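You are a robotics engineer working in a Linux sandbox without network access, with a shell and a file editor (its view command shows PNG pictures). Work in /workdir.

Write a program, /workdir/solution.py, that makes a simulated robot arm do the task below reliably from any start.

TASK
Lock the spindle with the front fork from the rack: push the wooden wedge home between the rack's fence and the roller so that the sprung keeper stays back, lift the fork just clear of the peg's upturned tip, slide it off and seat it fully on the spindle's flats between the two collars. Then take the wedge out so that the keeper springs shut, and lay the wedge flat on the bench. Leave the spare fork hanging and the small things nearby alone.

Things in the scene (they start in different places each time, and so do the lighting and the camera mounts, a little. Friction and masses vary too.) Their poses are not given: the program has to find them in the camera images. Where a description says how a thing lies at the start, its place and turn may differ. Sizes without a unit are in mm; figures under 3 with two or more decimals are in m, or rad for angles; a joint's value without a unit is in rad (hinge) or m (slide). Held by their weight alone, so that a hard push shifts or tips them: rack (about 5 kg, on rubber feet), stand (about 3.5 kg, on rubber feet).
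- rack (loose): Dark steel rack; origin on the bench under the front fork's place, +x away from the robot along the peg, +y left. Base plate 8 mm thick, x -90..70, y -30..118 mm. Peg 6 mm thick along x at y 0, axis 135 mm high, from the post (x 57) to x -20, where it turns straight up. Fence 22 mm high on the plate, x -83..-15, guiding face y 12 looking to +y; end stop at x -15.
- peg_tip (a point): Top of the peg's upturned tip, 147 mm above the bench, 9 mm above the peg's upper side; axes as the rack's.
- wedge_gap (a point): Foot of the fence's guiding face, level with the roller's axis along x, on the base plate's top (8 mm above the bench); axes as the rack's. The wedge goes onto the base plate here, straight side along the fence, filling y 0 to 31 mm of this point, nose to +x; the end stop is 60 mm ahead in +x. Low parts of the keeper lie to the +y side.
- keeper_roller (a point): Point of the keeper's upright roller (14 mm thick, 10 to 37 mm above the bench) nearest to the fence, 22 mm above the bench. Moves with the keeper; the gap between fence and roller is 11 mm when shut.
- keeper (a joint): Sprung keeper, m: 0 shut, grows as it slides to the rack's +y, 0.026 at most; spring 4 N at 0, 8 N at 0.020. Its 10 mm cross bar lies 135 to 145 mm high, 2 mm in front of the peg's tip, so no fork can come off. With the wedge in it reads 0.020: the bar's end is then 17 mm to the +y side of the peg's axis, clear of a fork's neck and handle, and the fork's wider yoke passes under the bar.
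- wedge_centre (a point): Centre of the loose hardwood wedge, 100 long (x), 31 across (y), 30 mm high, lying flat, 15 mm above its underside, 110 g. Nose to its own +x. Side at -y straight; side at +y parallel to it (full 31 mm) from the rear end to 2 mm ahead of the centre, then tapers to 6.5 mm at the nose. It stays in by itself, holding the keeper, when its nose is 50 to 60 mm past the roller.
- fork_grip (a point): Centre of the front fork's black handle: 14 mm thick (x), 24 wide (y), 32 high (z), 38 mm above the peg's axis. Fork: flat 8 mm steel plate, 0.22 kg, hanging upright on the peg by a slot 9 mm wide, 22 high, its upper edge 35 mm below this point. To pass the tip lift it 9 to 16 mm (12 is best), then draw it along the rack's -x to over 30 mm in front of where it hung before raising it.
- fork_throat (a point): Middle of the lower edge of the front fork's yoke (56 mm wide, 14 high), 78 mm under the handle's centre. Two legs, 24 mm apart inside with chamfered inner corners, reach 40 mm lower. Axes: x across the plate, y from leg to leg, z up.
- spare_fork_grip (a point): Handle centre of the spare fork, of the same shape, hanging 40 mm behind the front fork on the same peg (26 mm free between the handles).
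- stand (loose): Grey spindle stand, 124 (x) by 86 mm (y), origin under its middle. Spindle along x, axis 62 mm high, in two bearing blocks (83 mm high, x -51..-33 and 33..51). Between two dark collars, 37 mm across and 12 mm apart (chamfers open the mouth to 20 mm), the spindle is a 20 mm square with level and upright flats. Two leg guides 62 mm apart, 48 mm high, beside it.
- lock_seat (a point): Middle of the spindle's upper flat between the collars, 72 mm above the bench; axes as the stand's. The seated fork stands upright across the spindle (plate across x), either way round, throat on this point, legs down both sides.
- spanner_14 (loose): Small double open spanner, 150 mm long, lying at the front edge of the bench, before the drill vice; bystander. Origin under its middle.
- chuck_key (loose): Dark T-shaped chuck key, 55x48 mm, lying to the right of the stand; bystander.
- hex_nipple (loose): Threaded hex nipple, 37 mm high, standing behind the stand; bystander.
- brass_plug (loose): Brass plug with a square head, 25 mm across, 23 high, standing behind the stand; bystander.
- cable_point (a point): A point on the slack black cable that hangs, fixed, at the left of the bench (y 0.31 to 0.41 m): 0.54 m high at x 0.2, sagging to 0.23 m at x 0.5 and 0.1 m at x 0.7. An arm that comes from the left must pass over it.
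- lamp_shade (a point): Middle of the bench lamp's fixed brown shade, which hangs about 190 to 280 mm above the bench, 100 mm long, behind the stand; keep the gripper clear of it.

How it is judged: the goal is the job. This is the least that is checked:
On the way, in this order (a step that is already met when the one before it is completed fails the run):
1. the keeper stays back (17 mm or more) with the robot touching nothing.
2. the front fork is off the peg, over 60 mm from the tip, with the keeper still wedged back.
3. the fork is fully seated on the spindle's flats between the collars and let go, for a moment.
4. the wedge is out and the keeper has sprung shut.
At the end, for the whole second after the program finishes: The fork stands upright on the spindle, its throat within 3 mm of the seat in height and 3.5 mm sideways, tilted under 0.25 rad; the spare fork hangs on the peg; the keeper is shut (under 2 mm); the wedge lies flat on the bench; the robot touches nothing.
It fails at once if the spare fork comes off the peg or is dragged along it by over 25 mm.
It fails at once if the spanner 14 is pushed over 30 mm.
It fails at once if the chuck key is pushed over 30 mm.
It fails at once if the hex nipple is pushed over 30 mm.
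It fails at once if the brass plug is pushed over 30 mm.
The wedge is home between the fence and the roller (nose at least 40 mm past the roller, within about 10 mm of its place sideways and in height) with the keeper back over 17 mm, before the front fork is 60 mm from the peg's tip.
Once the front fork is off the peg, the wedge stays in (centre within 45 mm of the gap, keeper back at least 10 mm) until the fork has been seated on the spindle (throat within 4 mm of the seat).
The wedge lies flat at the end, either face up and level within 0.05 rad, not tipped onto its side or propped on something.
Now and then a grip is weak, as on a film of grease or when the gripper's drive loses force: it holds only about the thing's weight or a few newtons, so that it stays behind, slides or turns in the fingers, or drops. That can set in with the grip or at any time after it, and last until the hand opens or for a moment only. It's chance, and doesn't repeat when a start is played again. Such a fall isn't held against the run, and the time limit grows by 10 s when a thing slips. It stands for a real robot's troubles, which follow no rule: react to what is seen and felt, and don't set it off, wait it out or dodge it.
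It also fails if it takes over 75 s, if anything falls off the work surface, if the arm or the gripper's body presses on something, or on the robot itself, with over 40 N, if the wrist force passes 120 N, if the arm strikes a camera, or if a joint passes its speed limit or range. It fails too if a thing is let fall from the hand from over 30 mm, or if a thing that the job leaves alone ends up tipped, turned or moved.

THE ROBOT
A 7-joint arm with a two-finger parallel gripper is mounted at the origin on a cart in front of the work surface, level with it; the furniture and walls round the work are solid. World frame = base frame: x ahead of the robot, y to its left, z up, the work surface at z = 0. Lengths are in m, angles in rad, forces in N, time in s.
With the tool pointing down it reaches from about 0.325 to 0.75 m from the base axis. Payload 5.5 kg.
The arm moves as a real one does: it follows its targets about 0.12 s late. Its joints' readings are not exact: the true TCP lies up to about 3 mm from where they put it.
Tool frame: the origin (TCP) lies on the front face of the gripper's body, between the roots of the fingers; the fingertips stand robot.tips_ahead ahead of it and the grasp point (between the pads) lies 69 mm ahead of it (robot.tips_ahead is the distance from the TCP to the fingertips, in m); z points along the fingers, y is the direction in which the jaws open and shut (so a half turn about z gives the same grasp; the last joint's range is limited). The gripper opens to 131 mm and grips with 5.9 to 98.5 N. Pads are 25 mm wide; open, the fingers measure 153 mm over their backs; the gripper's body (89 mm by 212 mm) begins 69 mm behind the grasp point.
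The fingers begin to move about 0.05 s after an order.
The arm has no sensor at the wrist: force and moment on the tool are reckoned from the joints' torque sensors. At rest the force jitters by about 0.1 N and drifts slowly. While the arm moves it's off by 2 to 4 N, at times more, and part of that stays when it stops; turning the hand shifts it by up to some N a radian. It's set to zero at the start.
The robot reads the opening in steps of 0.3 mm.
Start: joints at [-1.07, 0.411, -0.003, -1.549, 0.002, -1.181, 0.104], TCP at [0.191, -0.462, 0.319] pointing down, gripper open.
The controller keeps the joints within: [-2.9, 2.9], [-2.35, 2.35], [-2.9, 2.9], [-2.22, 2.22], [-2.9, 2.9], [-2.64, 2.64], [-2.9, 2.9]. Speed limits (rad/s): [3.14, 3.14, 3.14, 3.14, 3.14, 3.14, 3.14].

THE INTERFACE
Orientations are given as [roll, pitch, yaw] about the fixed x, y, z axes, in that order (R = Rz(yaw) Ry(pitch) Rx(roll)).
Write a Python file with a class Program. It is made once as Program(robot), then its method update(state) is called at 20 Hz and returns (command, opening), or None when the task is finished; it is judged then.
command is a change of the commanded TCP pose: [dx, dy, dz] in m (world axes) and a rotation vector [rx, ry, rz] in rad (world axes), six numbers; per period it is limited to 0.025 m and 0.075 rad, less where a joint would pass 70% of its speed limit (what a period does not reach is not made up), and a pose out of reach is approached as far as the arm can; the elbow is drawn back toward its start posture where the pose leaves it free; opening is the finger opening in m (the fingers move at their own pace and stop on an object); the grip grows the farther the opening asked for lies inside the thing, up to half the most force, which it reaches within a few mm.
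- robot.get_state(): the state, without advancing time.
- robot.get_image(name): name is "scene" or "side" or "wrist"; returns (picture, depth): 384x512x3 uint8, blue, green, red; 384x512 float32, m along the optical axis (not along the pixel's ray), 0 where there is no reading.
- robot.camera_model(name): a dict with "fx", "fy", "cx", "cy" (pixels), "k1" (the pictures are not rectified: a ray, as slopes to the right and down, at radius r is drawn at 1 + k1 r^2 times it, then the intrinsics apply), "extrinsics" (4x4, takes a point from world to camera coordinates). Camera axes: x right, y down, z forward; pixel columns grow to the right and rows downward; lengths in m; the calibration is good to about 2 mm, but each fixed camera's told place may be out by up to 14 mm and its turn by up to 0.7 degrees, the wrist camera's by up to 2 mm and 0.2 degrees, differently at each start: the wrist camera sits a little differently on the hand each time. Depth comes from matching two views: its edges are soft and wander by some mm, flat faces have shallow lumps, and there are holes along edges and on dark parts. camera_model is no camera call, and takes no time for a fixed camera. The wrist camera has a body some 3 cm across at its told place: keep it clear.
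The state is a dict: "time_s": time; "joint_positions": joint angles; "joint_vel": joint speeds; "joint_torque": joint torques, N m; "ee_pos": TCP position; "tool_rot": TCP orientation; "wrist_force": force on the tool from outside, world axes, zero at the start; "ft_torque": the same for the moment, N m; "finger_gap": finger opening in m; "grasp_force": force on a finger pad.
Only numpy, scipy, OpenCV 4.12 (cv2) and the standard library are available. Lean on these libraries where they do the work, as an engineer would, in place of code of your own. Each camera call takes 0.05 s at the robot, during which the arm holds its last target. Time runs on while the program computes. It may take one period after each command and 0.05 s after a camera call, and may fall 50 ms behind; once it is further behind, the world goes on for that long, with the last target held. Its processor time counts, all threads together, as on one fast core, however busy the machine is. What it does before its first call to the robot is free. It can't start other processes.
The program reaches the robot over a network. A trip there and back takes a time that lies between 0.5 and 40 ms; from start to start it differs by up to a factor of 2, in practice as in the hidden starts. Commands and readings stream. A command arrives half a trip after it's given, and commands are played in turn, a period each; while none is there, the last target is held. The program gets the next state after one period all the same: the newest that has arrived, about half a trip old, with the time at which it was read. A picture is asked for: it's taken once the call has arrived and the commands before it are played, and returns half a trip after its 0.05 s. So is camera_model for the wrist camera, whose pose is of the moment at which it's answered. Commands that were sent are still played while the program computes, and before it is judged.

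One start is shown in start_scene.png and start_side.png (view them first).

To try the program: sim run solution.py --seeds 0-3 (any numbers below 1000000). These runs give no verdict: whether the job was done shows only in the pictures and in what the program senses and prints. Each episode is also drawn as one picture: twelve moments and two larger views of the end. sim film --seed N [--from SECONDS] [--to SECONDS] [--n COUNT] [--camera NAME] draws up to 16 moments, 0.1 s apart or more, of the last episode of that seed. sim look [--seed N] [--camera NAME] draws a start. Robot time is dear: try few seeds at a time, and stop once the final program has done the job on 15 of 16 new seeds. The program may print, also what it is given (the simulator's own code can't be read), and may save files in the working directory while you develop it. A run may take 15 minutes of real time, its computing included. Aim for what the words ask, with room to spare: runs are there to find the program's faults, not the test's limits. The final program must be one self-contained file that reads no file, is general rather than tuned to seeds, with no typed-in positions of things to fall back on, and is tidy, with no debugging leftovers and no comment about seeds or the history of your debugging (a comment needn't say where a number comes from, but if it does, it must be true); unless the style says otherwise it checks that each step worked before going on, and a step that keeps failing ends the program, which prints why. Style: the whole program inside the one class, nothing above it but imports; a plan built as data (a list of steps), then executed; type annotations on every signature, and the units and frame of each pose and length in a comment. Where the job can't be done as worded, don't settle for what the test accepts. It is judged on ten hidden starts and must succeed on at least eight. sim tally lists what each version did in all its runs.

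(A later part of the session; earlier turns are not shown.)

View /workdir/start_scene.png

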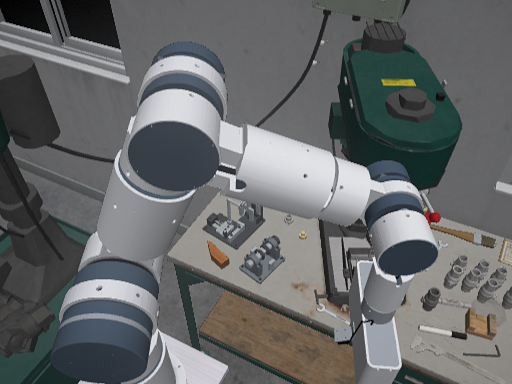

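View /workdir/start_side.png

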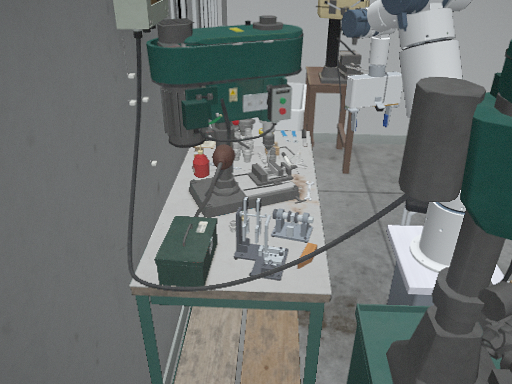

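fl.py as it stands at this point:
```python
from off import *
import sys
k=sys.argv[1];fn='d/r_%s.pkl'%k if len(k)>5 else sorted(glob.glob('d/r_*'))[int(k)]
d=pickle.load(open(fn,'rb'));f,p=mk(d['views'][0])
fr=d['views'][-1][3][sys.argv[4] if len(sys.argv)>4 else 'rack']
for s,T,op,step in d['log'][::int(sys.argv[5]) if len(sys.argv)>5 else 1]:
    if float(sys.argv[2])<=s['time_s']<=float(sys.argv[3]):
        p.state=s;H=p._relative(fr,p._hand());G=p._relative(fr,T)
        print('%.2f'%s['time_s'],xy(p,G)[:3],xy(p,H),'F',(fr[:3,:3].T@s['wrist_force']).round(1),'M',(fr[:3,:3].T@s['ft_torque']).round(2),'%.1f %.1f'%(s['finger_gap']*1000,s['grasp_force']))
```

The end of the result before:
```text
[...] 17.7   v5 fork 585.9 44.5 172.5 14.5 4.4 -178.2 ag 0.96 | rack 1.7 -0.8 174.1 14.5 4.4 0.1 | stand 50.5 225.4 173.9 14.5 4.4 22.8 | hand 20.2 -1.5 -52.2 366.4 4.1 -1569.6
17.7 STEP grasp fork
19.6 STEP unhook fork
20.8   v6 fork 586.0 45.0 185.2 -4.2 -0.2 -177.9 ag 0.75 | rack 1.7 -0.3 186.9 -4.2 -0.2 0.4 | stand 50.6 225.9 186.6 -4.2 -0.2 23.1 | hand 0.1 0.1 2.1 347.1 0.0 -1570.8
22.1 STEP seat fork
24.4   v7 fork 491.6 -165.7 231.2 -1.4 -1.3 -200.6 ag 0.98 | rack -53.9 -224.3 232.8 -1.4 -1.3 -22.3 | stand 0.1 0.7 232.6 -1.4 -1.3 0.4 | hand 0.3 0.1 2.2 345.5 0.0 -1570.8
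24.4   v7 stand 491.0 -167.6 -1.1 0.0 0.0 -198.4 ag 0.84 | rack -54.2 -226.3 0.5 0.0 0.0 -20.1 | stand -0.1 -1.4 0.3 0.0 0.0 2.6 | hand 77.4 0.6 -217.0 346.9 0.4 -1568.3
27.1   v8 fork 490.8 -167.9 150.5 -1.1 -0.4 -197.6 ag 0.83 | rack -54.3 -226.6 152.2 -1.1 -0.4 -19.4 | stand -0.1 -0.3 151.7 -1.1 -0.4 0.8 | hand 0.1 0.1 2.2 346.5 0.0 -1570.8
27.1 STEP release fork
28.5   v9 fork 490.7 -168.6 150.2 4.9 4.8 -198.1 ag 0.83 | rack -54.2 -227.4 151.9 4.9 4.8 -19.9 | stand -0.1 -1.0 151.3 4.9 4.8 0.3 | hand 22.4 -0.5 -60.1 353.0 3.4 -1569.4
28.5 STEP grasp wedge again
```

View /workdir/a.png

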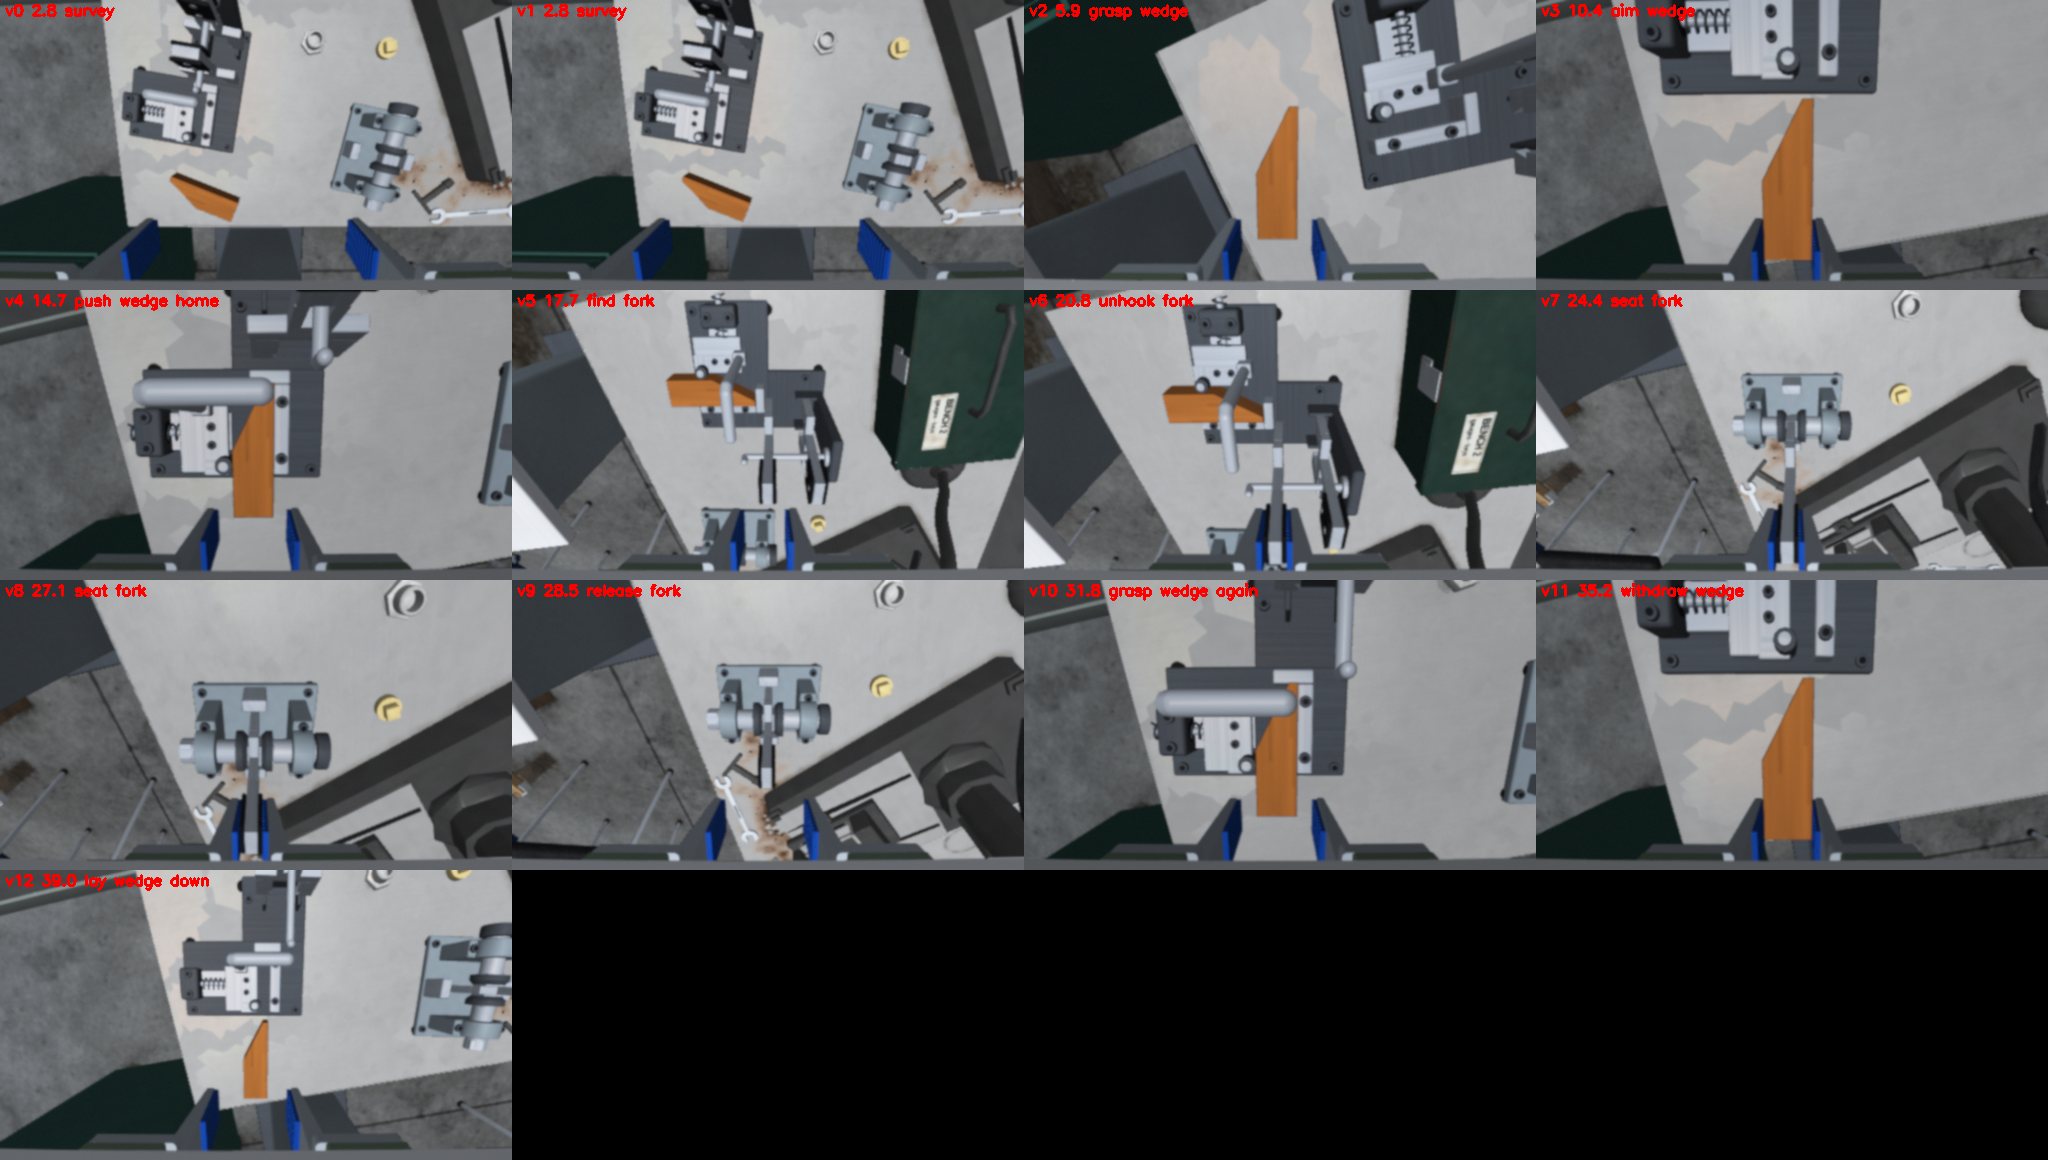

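```bash
cd /workdir && python3 fl.py -2 19.6 31.5 rack 2 | cut -c1-150; sim film --seed 106 --from 20.4 --to 24.9 --n 16 --camera wrist; cp $(ls -t pics/part_*106.png | head -1) b.png;  sim film --seed 106 --from 27.6 --to 33.6 --n 16 --camera wrist; cp $(ls -t pics/part_*106.png | head -1) c.png; python3 -c "
import cv2,numpy as np
cv2.imwrite('a.png',np.vstack([cv2.imread('b.png'),cv2.imread('c.png')]))"
```

View /workdir/a.png

```text
19.61 [  1.9   0.3 172.1] [   1.     0.1  171.7   -5.5  348.1 1564.8] F [-0.9 -4.1  2.8] M [-0.02 -0.02 -0.2 ] 27.9 0.0
19.71 [  1.9   0.3 172.1] [   0.6   -0.1  171.3   -4.5  348.4 1565.6] F [-1.2 -5.3  3.9] M [-0.38 -0.86 -0.03] 14.0 39.9
19.81 [  1.9   0.3 172.1] [   0.3    0.   171.3   -3.3  348.5 1566.7] F [-1.9 -5.3  5.1] M [-0.13  0.26 -0.33] 13.7 49.1
19.91 [  1.9   0.3 172.2] [   0.6   -0.   171.4   -3.6  348.4 1566.6] F [-1.8 -5.5  4. ] M [-0.23  0.22 -0.31] 13.7 49.1
20.01 [  1.9   0.3 173.2] [   1.2    0.2  171.5   -4.9  347.8 1566.5] F [-0.2 -4.3  0.8] M [ 0.16  0.   -0.1 ] 13.7 49.1
20.11 [  1.9   0.3 175.2] [   1.9    0.7  171.9   -6.   347.  1566.9] F [-0.6 -5.5  0.2] M [ 0.18  0.01 -0.19] 13.7 49.1
20.21 [  1.9   0.3 178.1] [   2.9    1.1  173.2   -7.8  346.2 1567.1] F [-0.4 -5.3  0.2] M [ 0.23 -0.04 -0.22] 13.7 49.1
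20.31 [  1.9   0.3 180.9] [   2.2    0.6  175.1   -3.9  348.  1567.8] F [-0.4 -3.6 -0.9] M [ 0.41  0.03 -0.11] 13.7 49.1
20.41 [  1.9   0.3 183. ] [   1.8    0.4  177.2   -0.8  349.3 1568.6] F [-0.6 -4.4 -1.6] M [ 0.5   0.04 -0.16] 13.7 49.1
20.51 [  1.9   0.3 183.9] [   1.5    0.3  179.1    2.   350.4 1569.4] F [-0.6 -3.9 -1.1] M [ 0.44  0.03 -0.14] 13.7 49.1
20.61 [  1.9   0.3 184.1] [   1.4    0.3  180.4    3.5  350.9 1569.8] F [ 0.8 -4.7 -1.2] M [ 0.43 -0.02  0.02] 13.7 49.1
20.71 [  1.5   0.3 182. ] [   1.5    0.3  182.     2.6  350.8 1569.5] F [-0.3 -4.9 -1.1] M [ 0.45  0.02 -0.09] 14.0 21.0
20.81 [  1.5   0.3 182. ] [   1.8    0.2  183.1    1.1  350.9 1568.8] F [-0.6 -3.8 -0.4] M [ 0.39  0.   -0.17] 14.0 11.1
20.91 [  1.5   0.3 182. ] [   1.7    0.3  183.2    0.9  350.8 1568.8] F [ 0.1 -3.7 -0.9] M [ 0.46 -0.09 -0.07] 14.0 11.0
21.01 [  1.5   0.3 182. ] [   1.6    0.4  183.4    0.9  350.6 1568.6] F [-0.5 -3.3 -2. ] M [ 0.6  -0.03 -0.14] 14.0 11.0
21.11 [  0.9   0.3 182. ] [   1.5    0.4  183.6    0.9  350.4 1568.6] F [-0.5 -3.6 -2.6] M [ 0.61  0.05 -0.15] 13.7 49.2
21.21 [ -0.6   0.3 182. ] [   1.2    0.3  183.9    0.8  350.6 1568.2] F [ 0.2 -3.5 -2.1] M [ 0.6   0.03 -0.04] 13.7 49.2
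21.31 [ -2.3   0.3 182. ] [   1.3    0.5  184.    -0.9  350.3 1567.4] F [ 0.1 -5.7 -1.8] M [ 0.29  0.14 -0.06] 13.7 49.3
21.41 [ -3.1   0.3 182. ] [   0.9    0.4  183.2   -2.7  350.7 1567.8] F [ 2.4 -3.3  7.9] M [-0.15 -0.53  0.16] 13.7 49.3
21.51 [ -3.2   0.3 182. ] [   0.6    0.4  183.    -4.7  351.8 1568.9] F [ 4.6 -2.2 14.2] M [-0.45 -1.12  0.32] 13.7 49.3
21.61 [  0.5   0.3 182.9] [   0.5    0.3  182.9   -5.8  352.1 1568.7] F [ 5.  -2.3 13.8] M [-0.46 -1.3   0.35] 13.7 49.3
21.71 [  0.5   0.3 182.9] [   0.5    0.4  182.9   -6.4  352.1 1568.4] F [ 4.8 -2.2 12.4] M [-0.31 -1.25  0.33] 13.7 49.3
21.81 [  0.5   0.3 182.9] [   0.5    0.4  183.    -6.7  352.5 1568.3] F [ 4.1 -2.  10.6] M [-0.18 -1.19  0.24] 13.7 49.3
21.91 [  0.5   0.3 182.9] [   0.6    0.4  183.1   -6.8  352.7 1568.7] F [ 2.9 -2.   7.2] M [ 0.08 -0.99  0.12] 13.7 49.3
22.01 [  0.5   0.3 182.9] [  -0.8    0.2  182.6   -3.5  353.3 1569.7] F [-1.5 -3.1  2.3] M [ 0.02  0.07 -0.15] 18.9 0.0
22.11 [  0.5   0.3 182.9] [  -0.9    0.2  182.8   -3.8  352.7 1569.1] F [-1.7 -4.8  1. ] M [ 0.24  0.11 -0.24] 26.9 0.0
22.21 [  0.5   0.3 183.7] [  -0.3    0.2  183.1   -5.   352.5 1568.7] F [-0.1 -4.8  0.9] M [ 0.21  0.02 -0.07] 27.9 0.0
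22.31 [  0.5   0.3 188.4] [   0.4    0.4  183.8   -6.6  352.  1568.4] F [-0.  -5.8  1.5] M [ 0.15  0.01 -0.11] 27.9 0.0
22.41 [  0.5   0.3 198.1] [   1.1    0.8  184.7   -6.9  351.2 1569.4] F [-0.2 -4.3  0.2] M [ 0.36  0.01 -0.16] 27.9 0.0
22.51 [  0.5   0.3 208. ] [  -0.6    0.1  188.3    0.5  354.2 1571.1] F [-1.3 -4.4 -1.2] M [ 0.41  0.08 -0.25] 27.9 0.0
22.61 [  0.5   0.3 213.2] [  -0.1   -0.4  199.2   -1.8  355.2 1569.7] F [-2.1 -4.9  1.6] M [ 0.16  0.06 -0.38] 27.9 0.0
22.71 [  0.5   0.3 214.2] [   1.    -0.6  210.    -7.9  354.8 1567.1] F [ 1.2 -4.3  1.5] M [ 0.29 -0.02  0.09] 27.9 0.0
22.81 [  0.5   0.3 214.2] [   0.9   -0.6  214.2   -8.5  354.4 1566.6] F [-0.6 -4.7  1.9] M [ 0.17  0.02 -0.18] 27.9 0.0
22.91 [  0.5   0.3 214.2] [   0.3   -0.2  214.2   -6.2  354.  1568. ] F [-1.5 -5.   0.7] M [ 0.25  0.06 -0.29] 27.9 0.0
23.01 [  0.5   0.3 214.2] [   0.3    0.6  214.3   -5.9  353.  1569.1] F [-1.4 -5.6  0.7] M [ 0.29  0.06 -0.32] 27.9 0.0
23.11 [  0.5   0.4 214.8] [   0.4    0.5  214.3   -5.9  352.7 1569. ] F [-1.  -5.7  1.2] M [ 0.17  0.04 -0.25] 27.9 0.0
23.21 [  0.4   0.4 217.7] [   0.4    0.9  214.4   -5.7  352.1 1569.4] F [-1.2 -4.8  0.4] M [ 0.31  0.06 -0.27] 27.9 0.0
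23.31 [  0.1   0.5 223. ] [   0.1    0.7  215.4   -3.7  352.5 1569.9] F [-1.5 -5.  -0.4] M [ 0.38  0.08 -0.3 ] 27.9 0.0
23.41 [ -0.1   0.6 227.3] [  -0.2    0.5  219.    -1.6  352.4 1569.4] F [ 0.1 -6.2  1.3] M [ 0.12 -0.01 -0.1 ] 27.9 0.0
23.51 [ -0.2   0.6 228.8] [   0.2    0.6  224.6   -2.   351.2 1568.5] F [-0.4 -5.1  1.2] M [ 0.23  0.01 -0.14] 27.9 0.0
23.61 [ -0.2   0.6 228.8] [   0.3    0.6  228.1   -2.1  350.2 1567.9] F [-0.6 -4.4  2.5] M [ 0.09  0.01 -0.18] 27.9 0.0
23.71 [ -0.2   0.6 228.8] [  -0.     0.6  228.8   -0.7  350.1 1568.2] F [-1.3 -4.8  1.5] M [ 0.17  0.03 -0.27] 27.9 0.0
23.93 [ -0.1   0.7 228.6] [  -0.1    0.8  228.8   -0.1  349.6 1568.7] F [-0.9 -5.3  1.9] M [ 0.09  0.02 -0.23] 27.9 0.0
24.02 [ -0.1   1.  227.4] [  -0.1    0.8  228.9   -0.2  349.6 1568.6] F [-0.7 -5.1  2.1] M [ 0.06 -0.01 -0.2 ] 27.9 0.0
24.12 [  0.1   1.7 224.8] [  -0.1    0.9  228.9   -0.3  349.8 1568.5] F [-0.6 -5.6  2.1] M [ 0.05 -0.01 -0.2 ] 27.9 0.0
24.23 [  0.4   2.6 221.1] [   0.3    2.9  228.9   -3.9  354.  1565.1] F [-0.4 -5.6  1.7] M [ 0.21  0.01 -0.16] 27.9 0.0
24.32 [  0.6   3.6 217.2] [   1.1    3.7  226.2   -5.2  372.  1565.7] F [-0.6 -5.6  2.6] M [ 0.02 -0.01 -0.19] 27.9 0.0
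24.43 [  0.8   4.4 212.7] [   1.8    4.7  221.5   -6.   392.3 1566.3] F [-1.1 -6.3  2.7] M [ 0.04 -0.01 -0.28] 27.9 0.0
24.52 [  0.9   4.8 207.1] [   1.1    5.6  215.8   -3.6  411.7 1568.3] F [-0.5 -4.1  3.6] M [-0.01 -0.04 -0.15] 27.9 0.0
24.62 [  1.    5.  200.5] [   1.1    6.3  210.4   -3.7  425.6 1568.9] F [-0.8 -4.   3.2] M [ 0.07 -0.03 -0.18] 27.9 0.0
24.73 [  1.    5.  193.5] [   1.1    6.1  204.4   -4.   432.8 1568.2] F [-1.  -4.   3.9] M [ 0.01 -0.04 -0.22] 27.9 0.0
24.82 [  1.    5.  186.5] [   1.1    5.4  197.9   -4.3  435.3 1567.1] F [-0.6 -3.4  4.3] M [-0.06 -0.07 -0.13] 27.9 0.0
24.93 [  1.    5.  179.9] [   1.1    4.9  191.1   -4.4  436.  1566.1] F [ 0.7 -2.5  4.8] M [-0.11 -0.1   0.06] 27.9 0.0
25.02 [  1.    5.  174.8] [   1.     4.8  184.2   -4.3  436.1 1566.2] F [ 0.3 -4.9  3.9] M [-0.04 -0.07 -0.05] 27.9 0.0
25.12 [  1.    5.  172.5] [   0.8    4.9  177.9   -3.7  436.4 1566.7] F [-0.6 -2.3  3.3] M [ 0.09 -0.04 -0.1 ] 27.9 0.0
25.23 [  1.   5. 172.] [   0.7    4.9  173.8   -3.3  436.5 1566.9] F [ 0.7 -4.8  2.9] M [ 0.09 -0.06  0.02] 27.9 0.0
25.32 [  1.    5.  171.9] [   0.9    4.9  172.3   -3.8  436.8 1567. ] F [ 0.1 -4.8  3. ] M [ 0.08 -0.05 -0.07] 27.9 0.0
25.43 [  1.    5.  171.9] [   1.2    4.9  172.3   -4.7  436.8 1566.8] F [-0.4 -6.3  3.1] M [ 0.05 -0.05 -0.17] 27.9 0.0
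25.52 [  1.    5.  171.9] [   1.2    4.8  172.4   -5.1  437.1 1566.6] F [-0.  -6.3  3.1] M [ 0.05 -0.04 -0.12] 27.9 0.0
25.62 [  1.    5.  171.9] [   1.1    4.7  172.3   -4.9  437.5 1566.6] F [-1.2 -5.8  3.7] M [ 0.05  0.04 -0.25] 13.7 30.5
25.73 [  1.    5.  171.9] [   1.2    4.7  172.3   -5.   437.8 1566.7] F [-0.8 -5.   4.1] M [ 0.11  0.05 -0.2 ] 13.7 49.2
25.82 [  1.    5.  172.1] [   1.2    4.7  172.3   -5.1  438.1 1566.8] F [-0.7 -4.3  4.4] M [ 0.2   0.04 -0.19] 13.7 49.2
25.93 [  1.   5. 173.] [   1.1    4.6  172.2   -5.1  438.2 1566.8] F [-1.2 -3.8  4.6] M [ 0.27  0.15 -0.23] 13.7 49.2
26.02 [  1.    5.  175.1] [   1.1    4.8  172.2   -3.9  436.5 1568.9] F [ 0.7 -6.3  6.7] M [-0.6  -0.41 -0.06] 13.7 49.2
26.12 [  1.    5.  177.9] [   1.     4.5  172.    -1.3  430.3 1571.9] F [ 3.3 -4.1 10.5] M [-0.68 -1.07  0.2 ] 13.7 49.3
26.23 [  1.    5.  180.8] [  -1.2    3.2  172.6    4.3  413.9 1570.4] F [-1.1 -5.  -0.9] M [ 0.42  0.13 -0.14] 13.7 49.2
26.32 [  1.    5.1 182.9] [  -1.     3.4  175.9    4.2  391.9 1570. ] F [-2.1 -5.6 -1.7] M [ 0.14  0.07 -0.36] 13.7 49.2
26.43 [  1.    5.1 183.8] [  -0.7    2.7  179.6    2.8  372.3 1568.2] F [-0.2 -6.8 -1.9] M [-0.09  0.01 -0.09] 13.7 49.2
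26.52 [  1.    5.1 183.9] [  -0.2    2.3  182.3    1.5  359.8 1566.9] F [-2.5 -9.2 -3.8] M [-0.54  0.21 -0.39] 13.7 49.2
26.62 [  1.    5.1 183.9] [   0.1    2.3  183.3    1.5  355.1 1567.2] F [ -2.5 -12.6  -3.7] M [-1.22  0.12 -0.44] 13.7 49.2
26.73 [  1.    5.1 183.9] [   0.     2.3  183.4    1.9  354.3 1567.9] F [ -2.1 -13.3  -3.7] M [-1.33  0.04 -0.41] 13.7 49.2
26.82 [  1.    5.1 183.9] [   0.     2.3  183.3    2.1  354.1 1568.3] F [ -2.2 -13.4  -3.9] M [-1.41  0.03 -0.42] 13.7 49.2
26.93 [  1.    5.1 183.9] [   0.1    2.3  183.4    2.1  354.  1568.3] F [ -2.1 -13.5  -3.9] M [-1.48  0.02 -0.38] 13.7 49.2
27.02 [  1.    5.1 183.9] [   0.1    2.3  183.4    2.   353.9 1568.3] F [ -1.9 -13.7  -4. ] M [-1.53  0.02 -0.38] 13.7 49.2
27.12 [  1.    5.1 183.9] [   0.     2.3  183.4    2.2  353.8 1568.4] F [ -1.9 -13.7  -3.9] M [-1.59  0.01 -0.37] 13.7 49.2
27.23 [  1.    5.1 183.9] [   0.     2.4  183.4    2.2  353.7 1568.5] F [ -1.8 -13.8  -4.2] M [-1.61  0.01 -0.34] 13.7 49.2
27.32 [  0.9   5.1 183.9] [   0.     2.3  183.4    2.3  353.7 1568.4] F [ -1.6 -14.   -4. ] M [-1.69 -0.   -0.33] 13.7 49.2
27.48 [ -0.    5.1 184. ] [   0.1    2.4  183.4    2.2  353.5 1568.5] F [ -1.5 -14.3  -3.8] M [-1.76 -0.02 -0.31] 13.7 49.2
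27.58 [ -3.   5. 184.] [   0.1    2.4  183.4    2.2  353.4 1568.4] F [ -1.3 -14.4  -3.8] M [-1.88 -0.09 -0.28] 13.7 49.2
27.68 [ -8.1   5.  184. ] [  -0.2    2.4  183.9    1.1  352.1 1567.4] F [  1.8 -15.9  -6. ] M [-2.   -0.78 -0.02] 13.7 49.3
27.78 [-14.    5.  184.1] [  -1.7    2.4  184.5   -2.5  351.  1569. ] F [  6.7 -16.6  -2.5] M [-2.51 -1.78  0.4 ] 13.7 49.3
27.88 [-20.    5.  184.2] [  -6.6    2.4  185.3   -3.7  350.7 1568.7] F [  7.1 -15.6   0.3] M [-2.65 -1.72  0.54] 13.7 49.3
27.98 [-26.    5.  184.2] [ -12.4    2.4  185.7   -4.1  350.6 1568.7] F [  6.3 -15.7  -0.8] M [-2.55 -1.71  0.43] 13.7 49.3
28.08 [-32.    5.  184.3] [ -17.6    2.4  186.    -5.8  350.4 1568.9] F [  9.9 -16.2  -1.1] M [-2.97 -2.58  0.79] 13.7 49.3
28.18 [-23.2   2.3 186.5] [ -23.2    2.3  186.5   -6.9  350.2 1568.4] F [ 10.4 -15.6  -0. ] M [-2.76 -2.29  0.8 ] 13.7 49.3
28.28 [-23.2   2.3 186.5] [ -29.2    6.7  185.4   -1.   344.  1572.1] F [-3.6 -3.2  1.3] M [ 0.21  0.44 -0.24] 13.7 49.2
28.38 [-23.2   2.3 186.5] [ -27.2    5.5  186.7   -3.6  342.7 1567.4] F [-11.2  -3.7  -5.7] M [ 1.25  2.79 -1.11] 13.7 49.3
28.48 [-23.2   2.3 186.5] [ -27.1    5.5  186.7   -2.   343.7 1568.5] F [-11.2  -4.3  -1.4] M [ 0.69  2.88 -1.07] 13.7 49.3
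28.58 [-27.1   5.5 186.7] [ -27.1    5.6  186.7   -1.5  344.  1569.2] F [-11.3  -5.4  -1.3] M [ 0.43  2.86 -1.1 ] 13.7 49.3
28.68 [-27.1   5.5 186.7] [ -27.2    5.5  186.8   -1.2  344.2 1569.3] F [-8.4 -5.1 -2.5] M [ 0.48  2.14 -0.84] 13.7 49.3
28.78 [-27.1   5.5 186.7] [ -27.3    5.5  186.8   -1.1  343.2 1568.1] F [-7.  -5.1 -1.5] M [ 0.18  1.69 -0.7 ] 13.7 49.3
28.88 [-26.9   5.5 186.6] [ -27.3    5.6  186.8   -1.1  343.1 1568.1] F [-6.5 -5.8 -1.3] M [ 0.05  1.58 -0.68] 13.7 49.3
28.98 [-25.8   5.3 186. ] [ -27.3    5.6  186.8   -1.   343.  1568.1] F [-6.3 -6.  -1.2] M [-0.04  1.53 -0.65] 13.7 49.3
29.08 [-23.4   5.  184.6] [ -27.3    5.6  186.8   -0.9  343.1 1568.5] F [-6.2 -5.7 -1.2] M [-0.01  1.52 -0.63] 13.7 49.3
29.18 [-27.1   5.7 187. ] [ -27.1    5.7  187.    -0.2  342.9 1568.5] F [-8.7 -3.9 -2.4] M [ 0.3   2.26 -0.79] 13.7 49.3
29.28 [-27.1   5.7 187. ] [ -26.9    5.4  186.8    1.6  343.4 1568.1] F [-10.9  -1.    2.4] M [ 0.82  2.83 -1.01] 13.7 49.3
29.38 [-27.1   5.7 187. ] [ -27.     5.5  186.8    1.5  342.4 1566.9] F [-10.1  -2.3   2.7] M [ 0.42  2.59 -0.93] 13.7 49.3
29.48 [-27.1   5.7 187. ] [ -27.     5.5  186.8    1.5  342.4 1567. ] F [-10.2  -2.6   2.5] M [ 0.29  2.54 -0.94] 13.7 49.3
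29.58 [-27.1   5.7 187. ] [ -24.5    6.   187.5   -4.   341.4 1566.3] F [ 1.6 -2.7  5. ] M [-0.07 -0.17  0.02] 18.9 0.0
29.68 [-27.1   5.7 187. ] [ -25.     5.8  187.3   -3.2  341.7 1566.3] F [ 0.7 -4.6  3.3] M [-0.09 -0.17 -0.17] 26.9 0.0
29.78 [-27.1   5.7 187.8] [ -25.7    5.6  187.2   -2.1  342.1 1566.7] F [-0.5 -3.4  3. ] M [ 0.02 -0.05 -0.19] 27.9 0.0
29.88 [-27.1   5.7 192.4] [ -26.4    5.5  187.    -0.7  342.4 1567.5] F [-0.6 -4.5  2.5] M [-0.06 -0.01 -0.15] 27.9 0.0
29.98 [-27.1   5.7 201.4] [ -26.8    5.8  188.7   -0.7  342.4 1569.4] F [ 0.9 -5.8  2.1] M [ 0.01 -0.1  -0.05] 27.9 0.0
30.08 [-27.1   5.7 209.9] [ -29.5    4.4  194.1    5.2  345.1 1569.8] F [-0.8 -4.9  0.3] M [ 0.18  0.05 -0.13] 27.9 0.0
30.18 [-27.1   5.7 213.7] [ -27.8    4.6  204.6   -0.1  345.1 1568. ] F [-1.  -6.4  2. ] M [ 0.08  0.02 -0.3 ] 27.9 0.0
30.28 [-27.1   5.7 214.2] [ -27.     4.6  212.5   -3.5  344.9 1566.3] F [-1.1 -5.   2. ] M [ 0.16  0.03 -0.24] 27.9 0.0
30.38 [-27.1   5.7 214.2] [ -27.2    6.1  214.3   -2.1  343.7 1568.8] F [-1.1 -3.9  3.4] M [-0.04 -0.01 -0.22] 27.9 0.0
30.48 [-27.1   5.7 214.3] [ -27.6    6.5  214.1   -0.2  343.5 1570.1] F [-0.2 -4.4  3.4] M [-0.11 -0.04 -0.1 ] 27.9 0.0
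30.58 [-25.7   5.4 215. ] [ -27.4    6.6  214.4   -0.4  343.2 1570.1] F [-0.  -4.4  2.1] M [ 0.09 -0.02 -0.1 ] 27.9 0.0
30.68 [-21.4   4.5 217.4] [ -26.9    6.3  214.9   -0.3  342.9 1569.4] F [-0.9 -5.5  2.8] M [-0.09 -0.01 -0.19] 27.9 0.0
30.78 [-14.2   3.1 221.4] [ -24.4    6.2  217.6   -2.5  341.  1567.8] F [-1.1 -5.2 -0.4] M [ 0.33  0.1  -0.22] 27.9 0.0
30.88 [ -6.7   1.6 225.5] [ -18.6    5.9  221.8   -4.9  339.4 1565.8] F [-2.9 -5.5  1. ] M [ 0.23  0.12 -0.47] 27.9 0.0
30.98 [ -2.    0.6 228.1] [ -11.3    3.5  224.5   -3.3  343.6 1566.8] F [-1.7 -2.8  0.8] M [ 0.3   0.06 -0.3 ] 27.9 0.0
31.08 [ -0.3   0.3 229. ] [  -5.     1.5  226.6   -1.3  346.7 1567.2] F [-1.9 -5.2  2.2] M [ 0.02  0.02 -0.42] 27.9 0.0
31.18 [ -0.1   0.2 229.1] [  -1.6    0.4  227.9   -0.2  348.5 1567.6] F [-2.3 -4.   1.6] M [ 0.18  0.04 -0.4 ] 27.9 0.0
31.28 [ -0.1   0.2 229.1] [  -0.6    0.3  228.6    0.2  349.3 1568.5] F [-2.  -4.4  0.1] M [ 0.37  0.08 -0.37] 27.9 0.0
31.38 [ -0.1   0.2 229.1] [  -0.4    0.5  229.     0.1  349.6 1569.2] F [-2.1 -5.4  0.4] M [ 0.31  0.08 -0.4 ] 27.9 0.0
picture: /workdir/pics/part_3_106.png
picture: /workdir/pics/part_4_106.png
```

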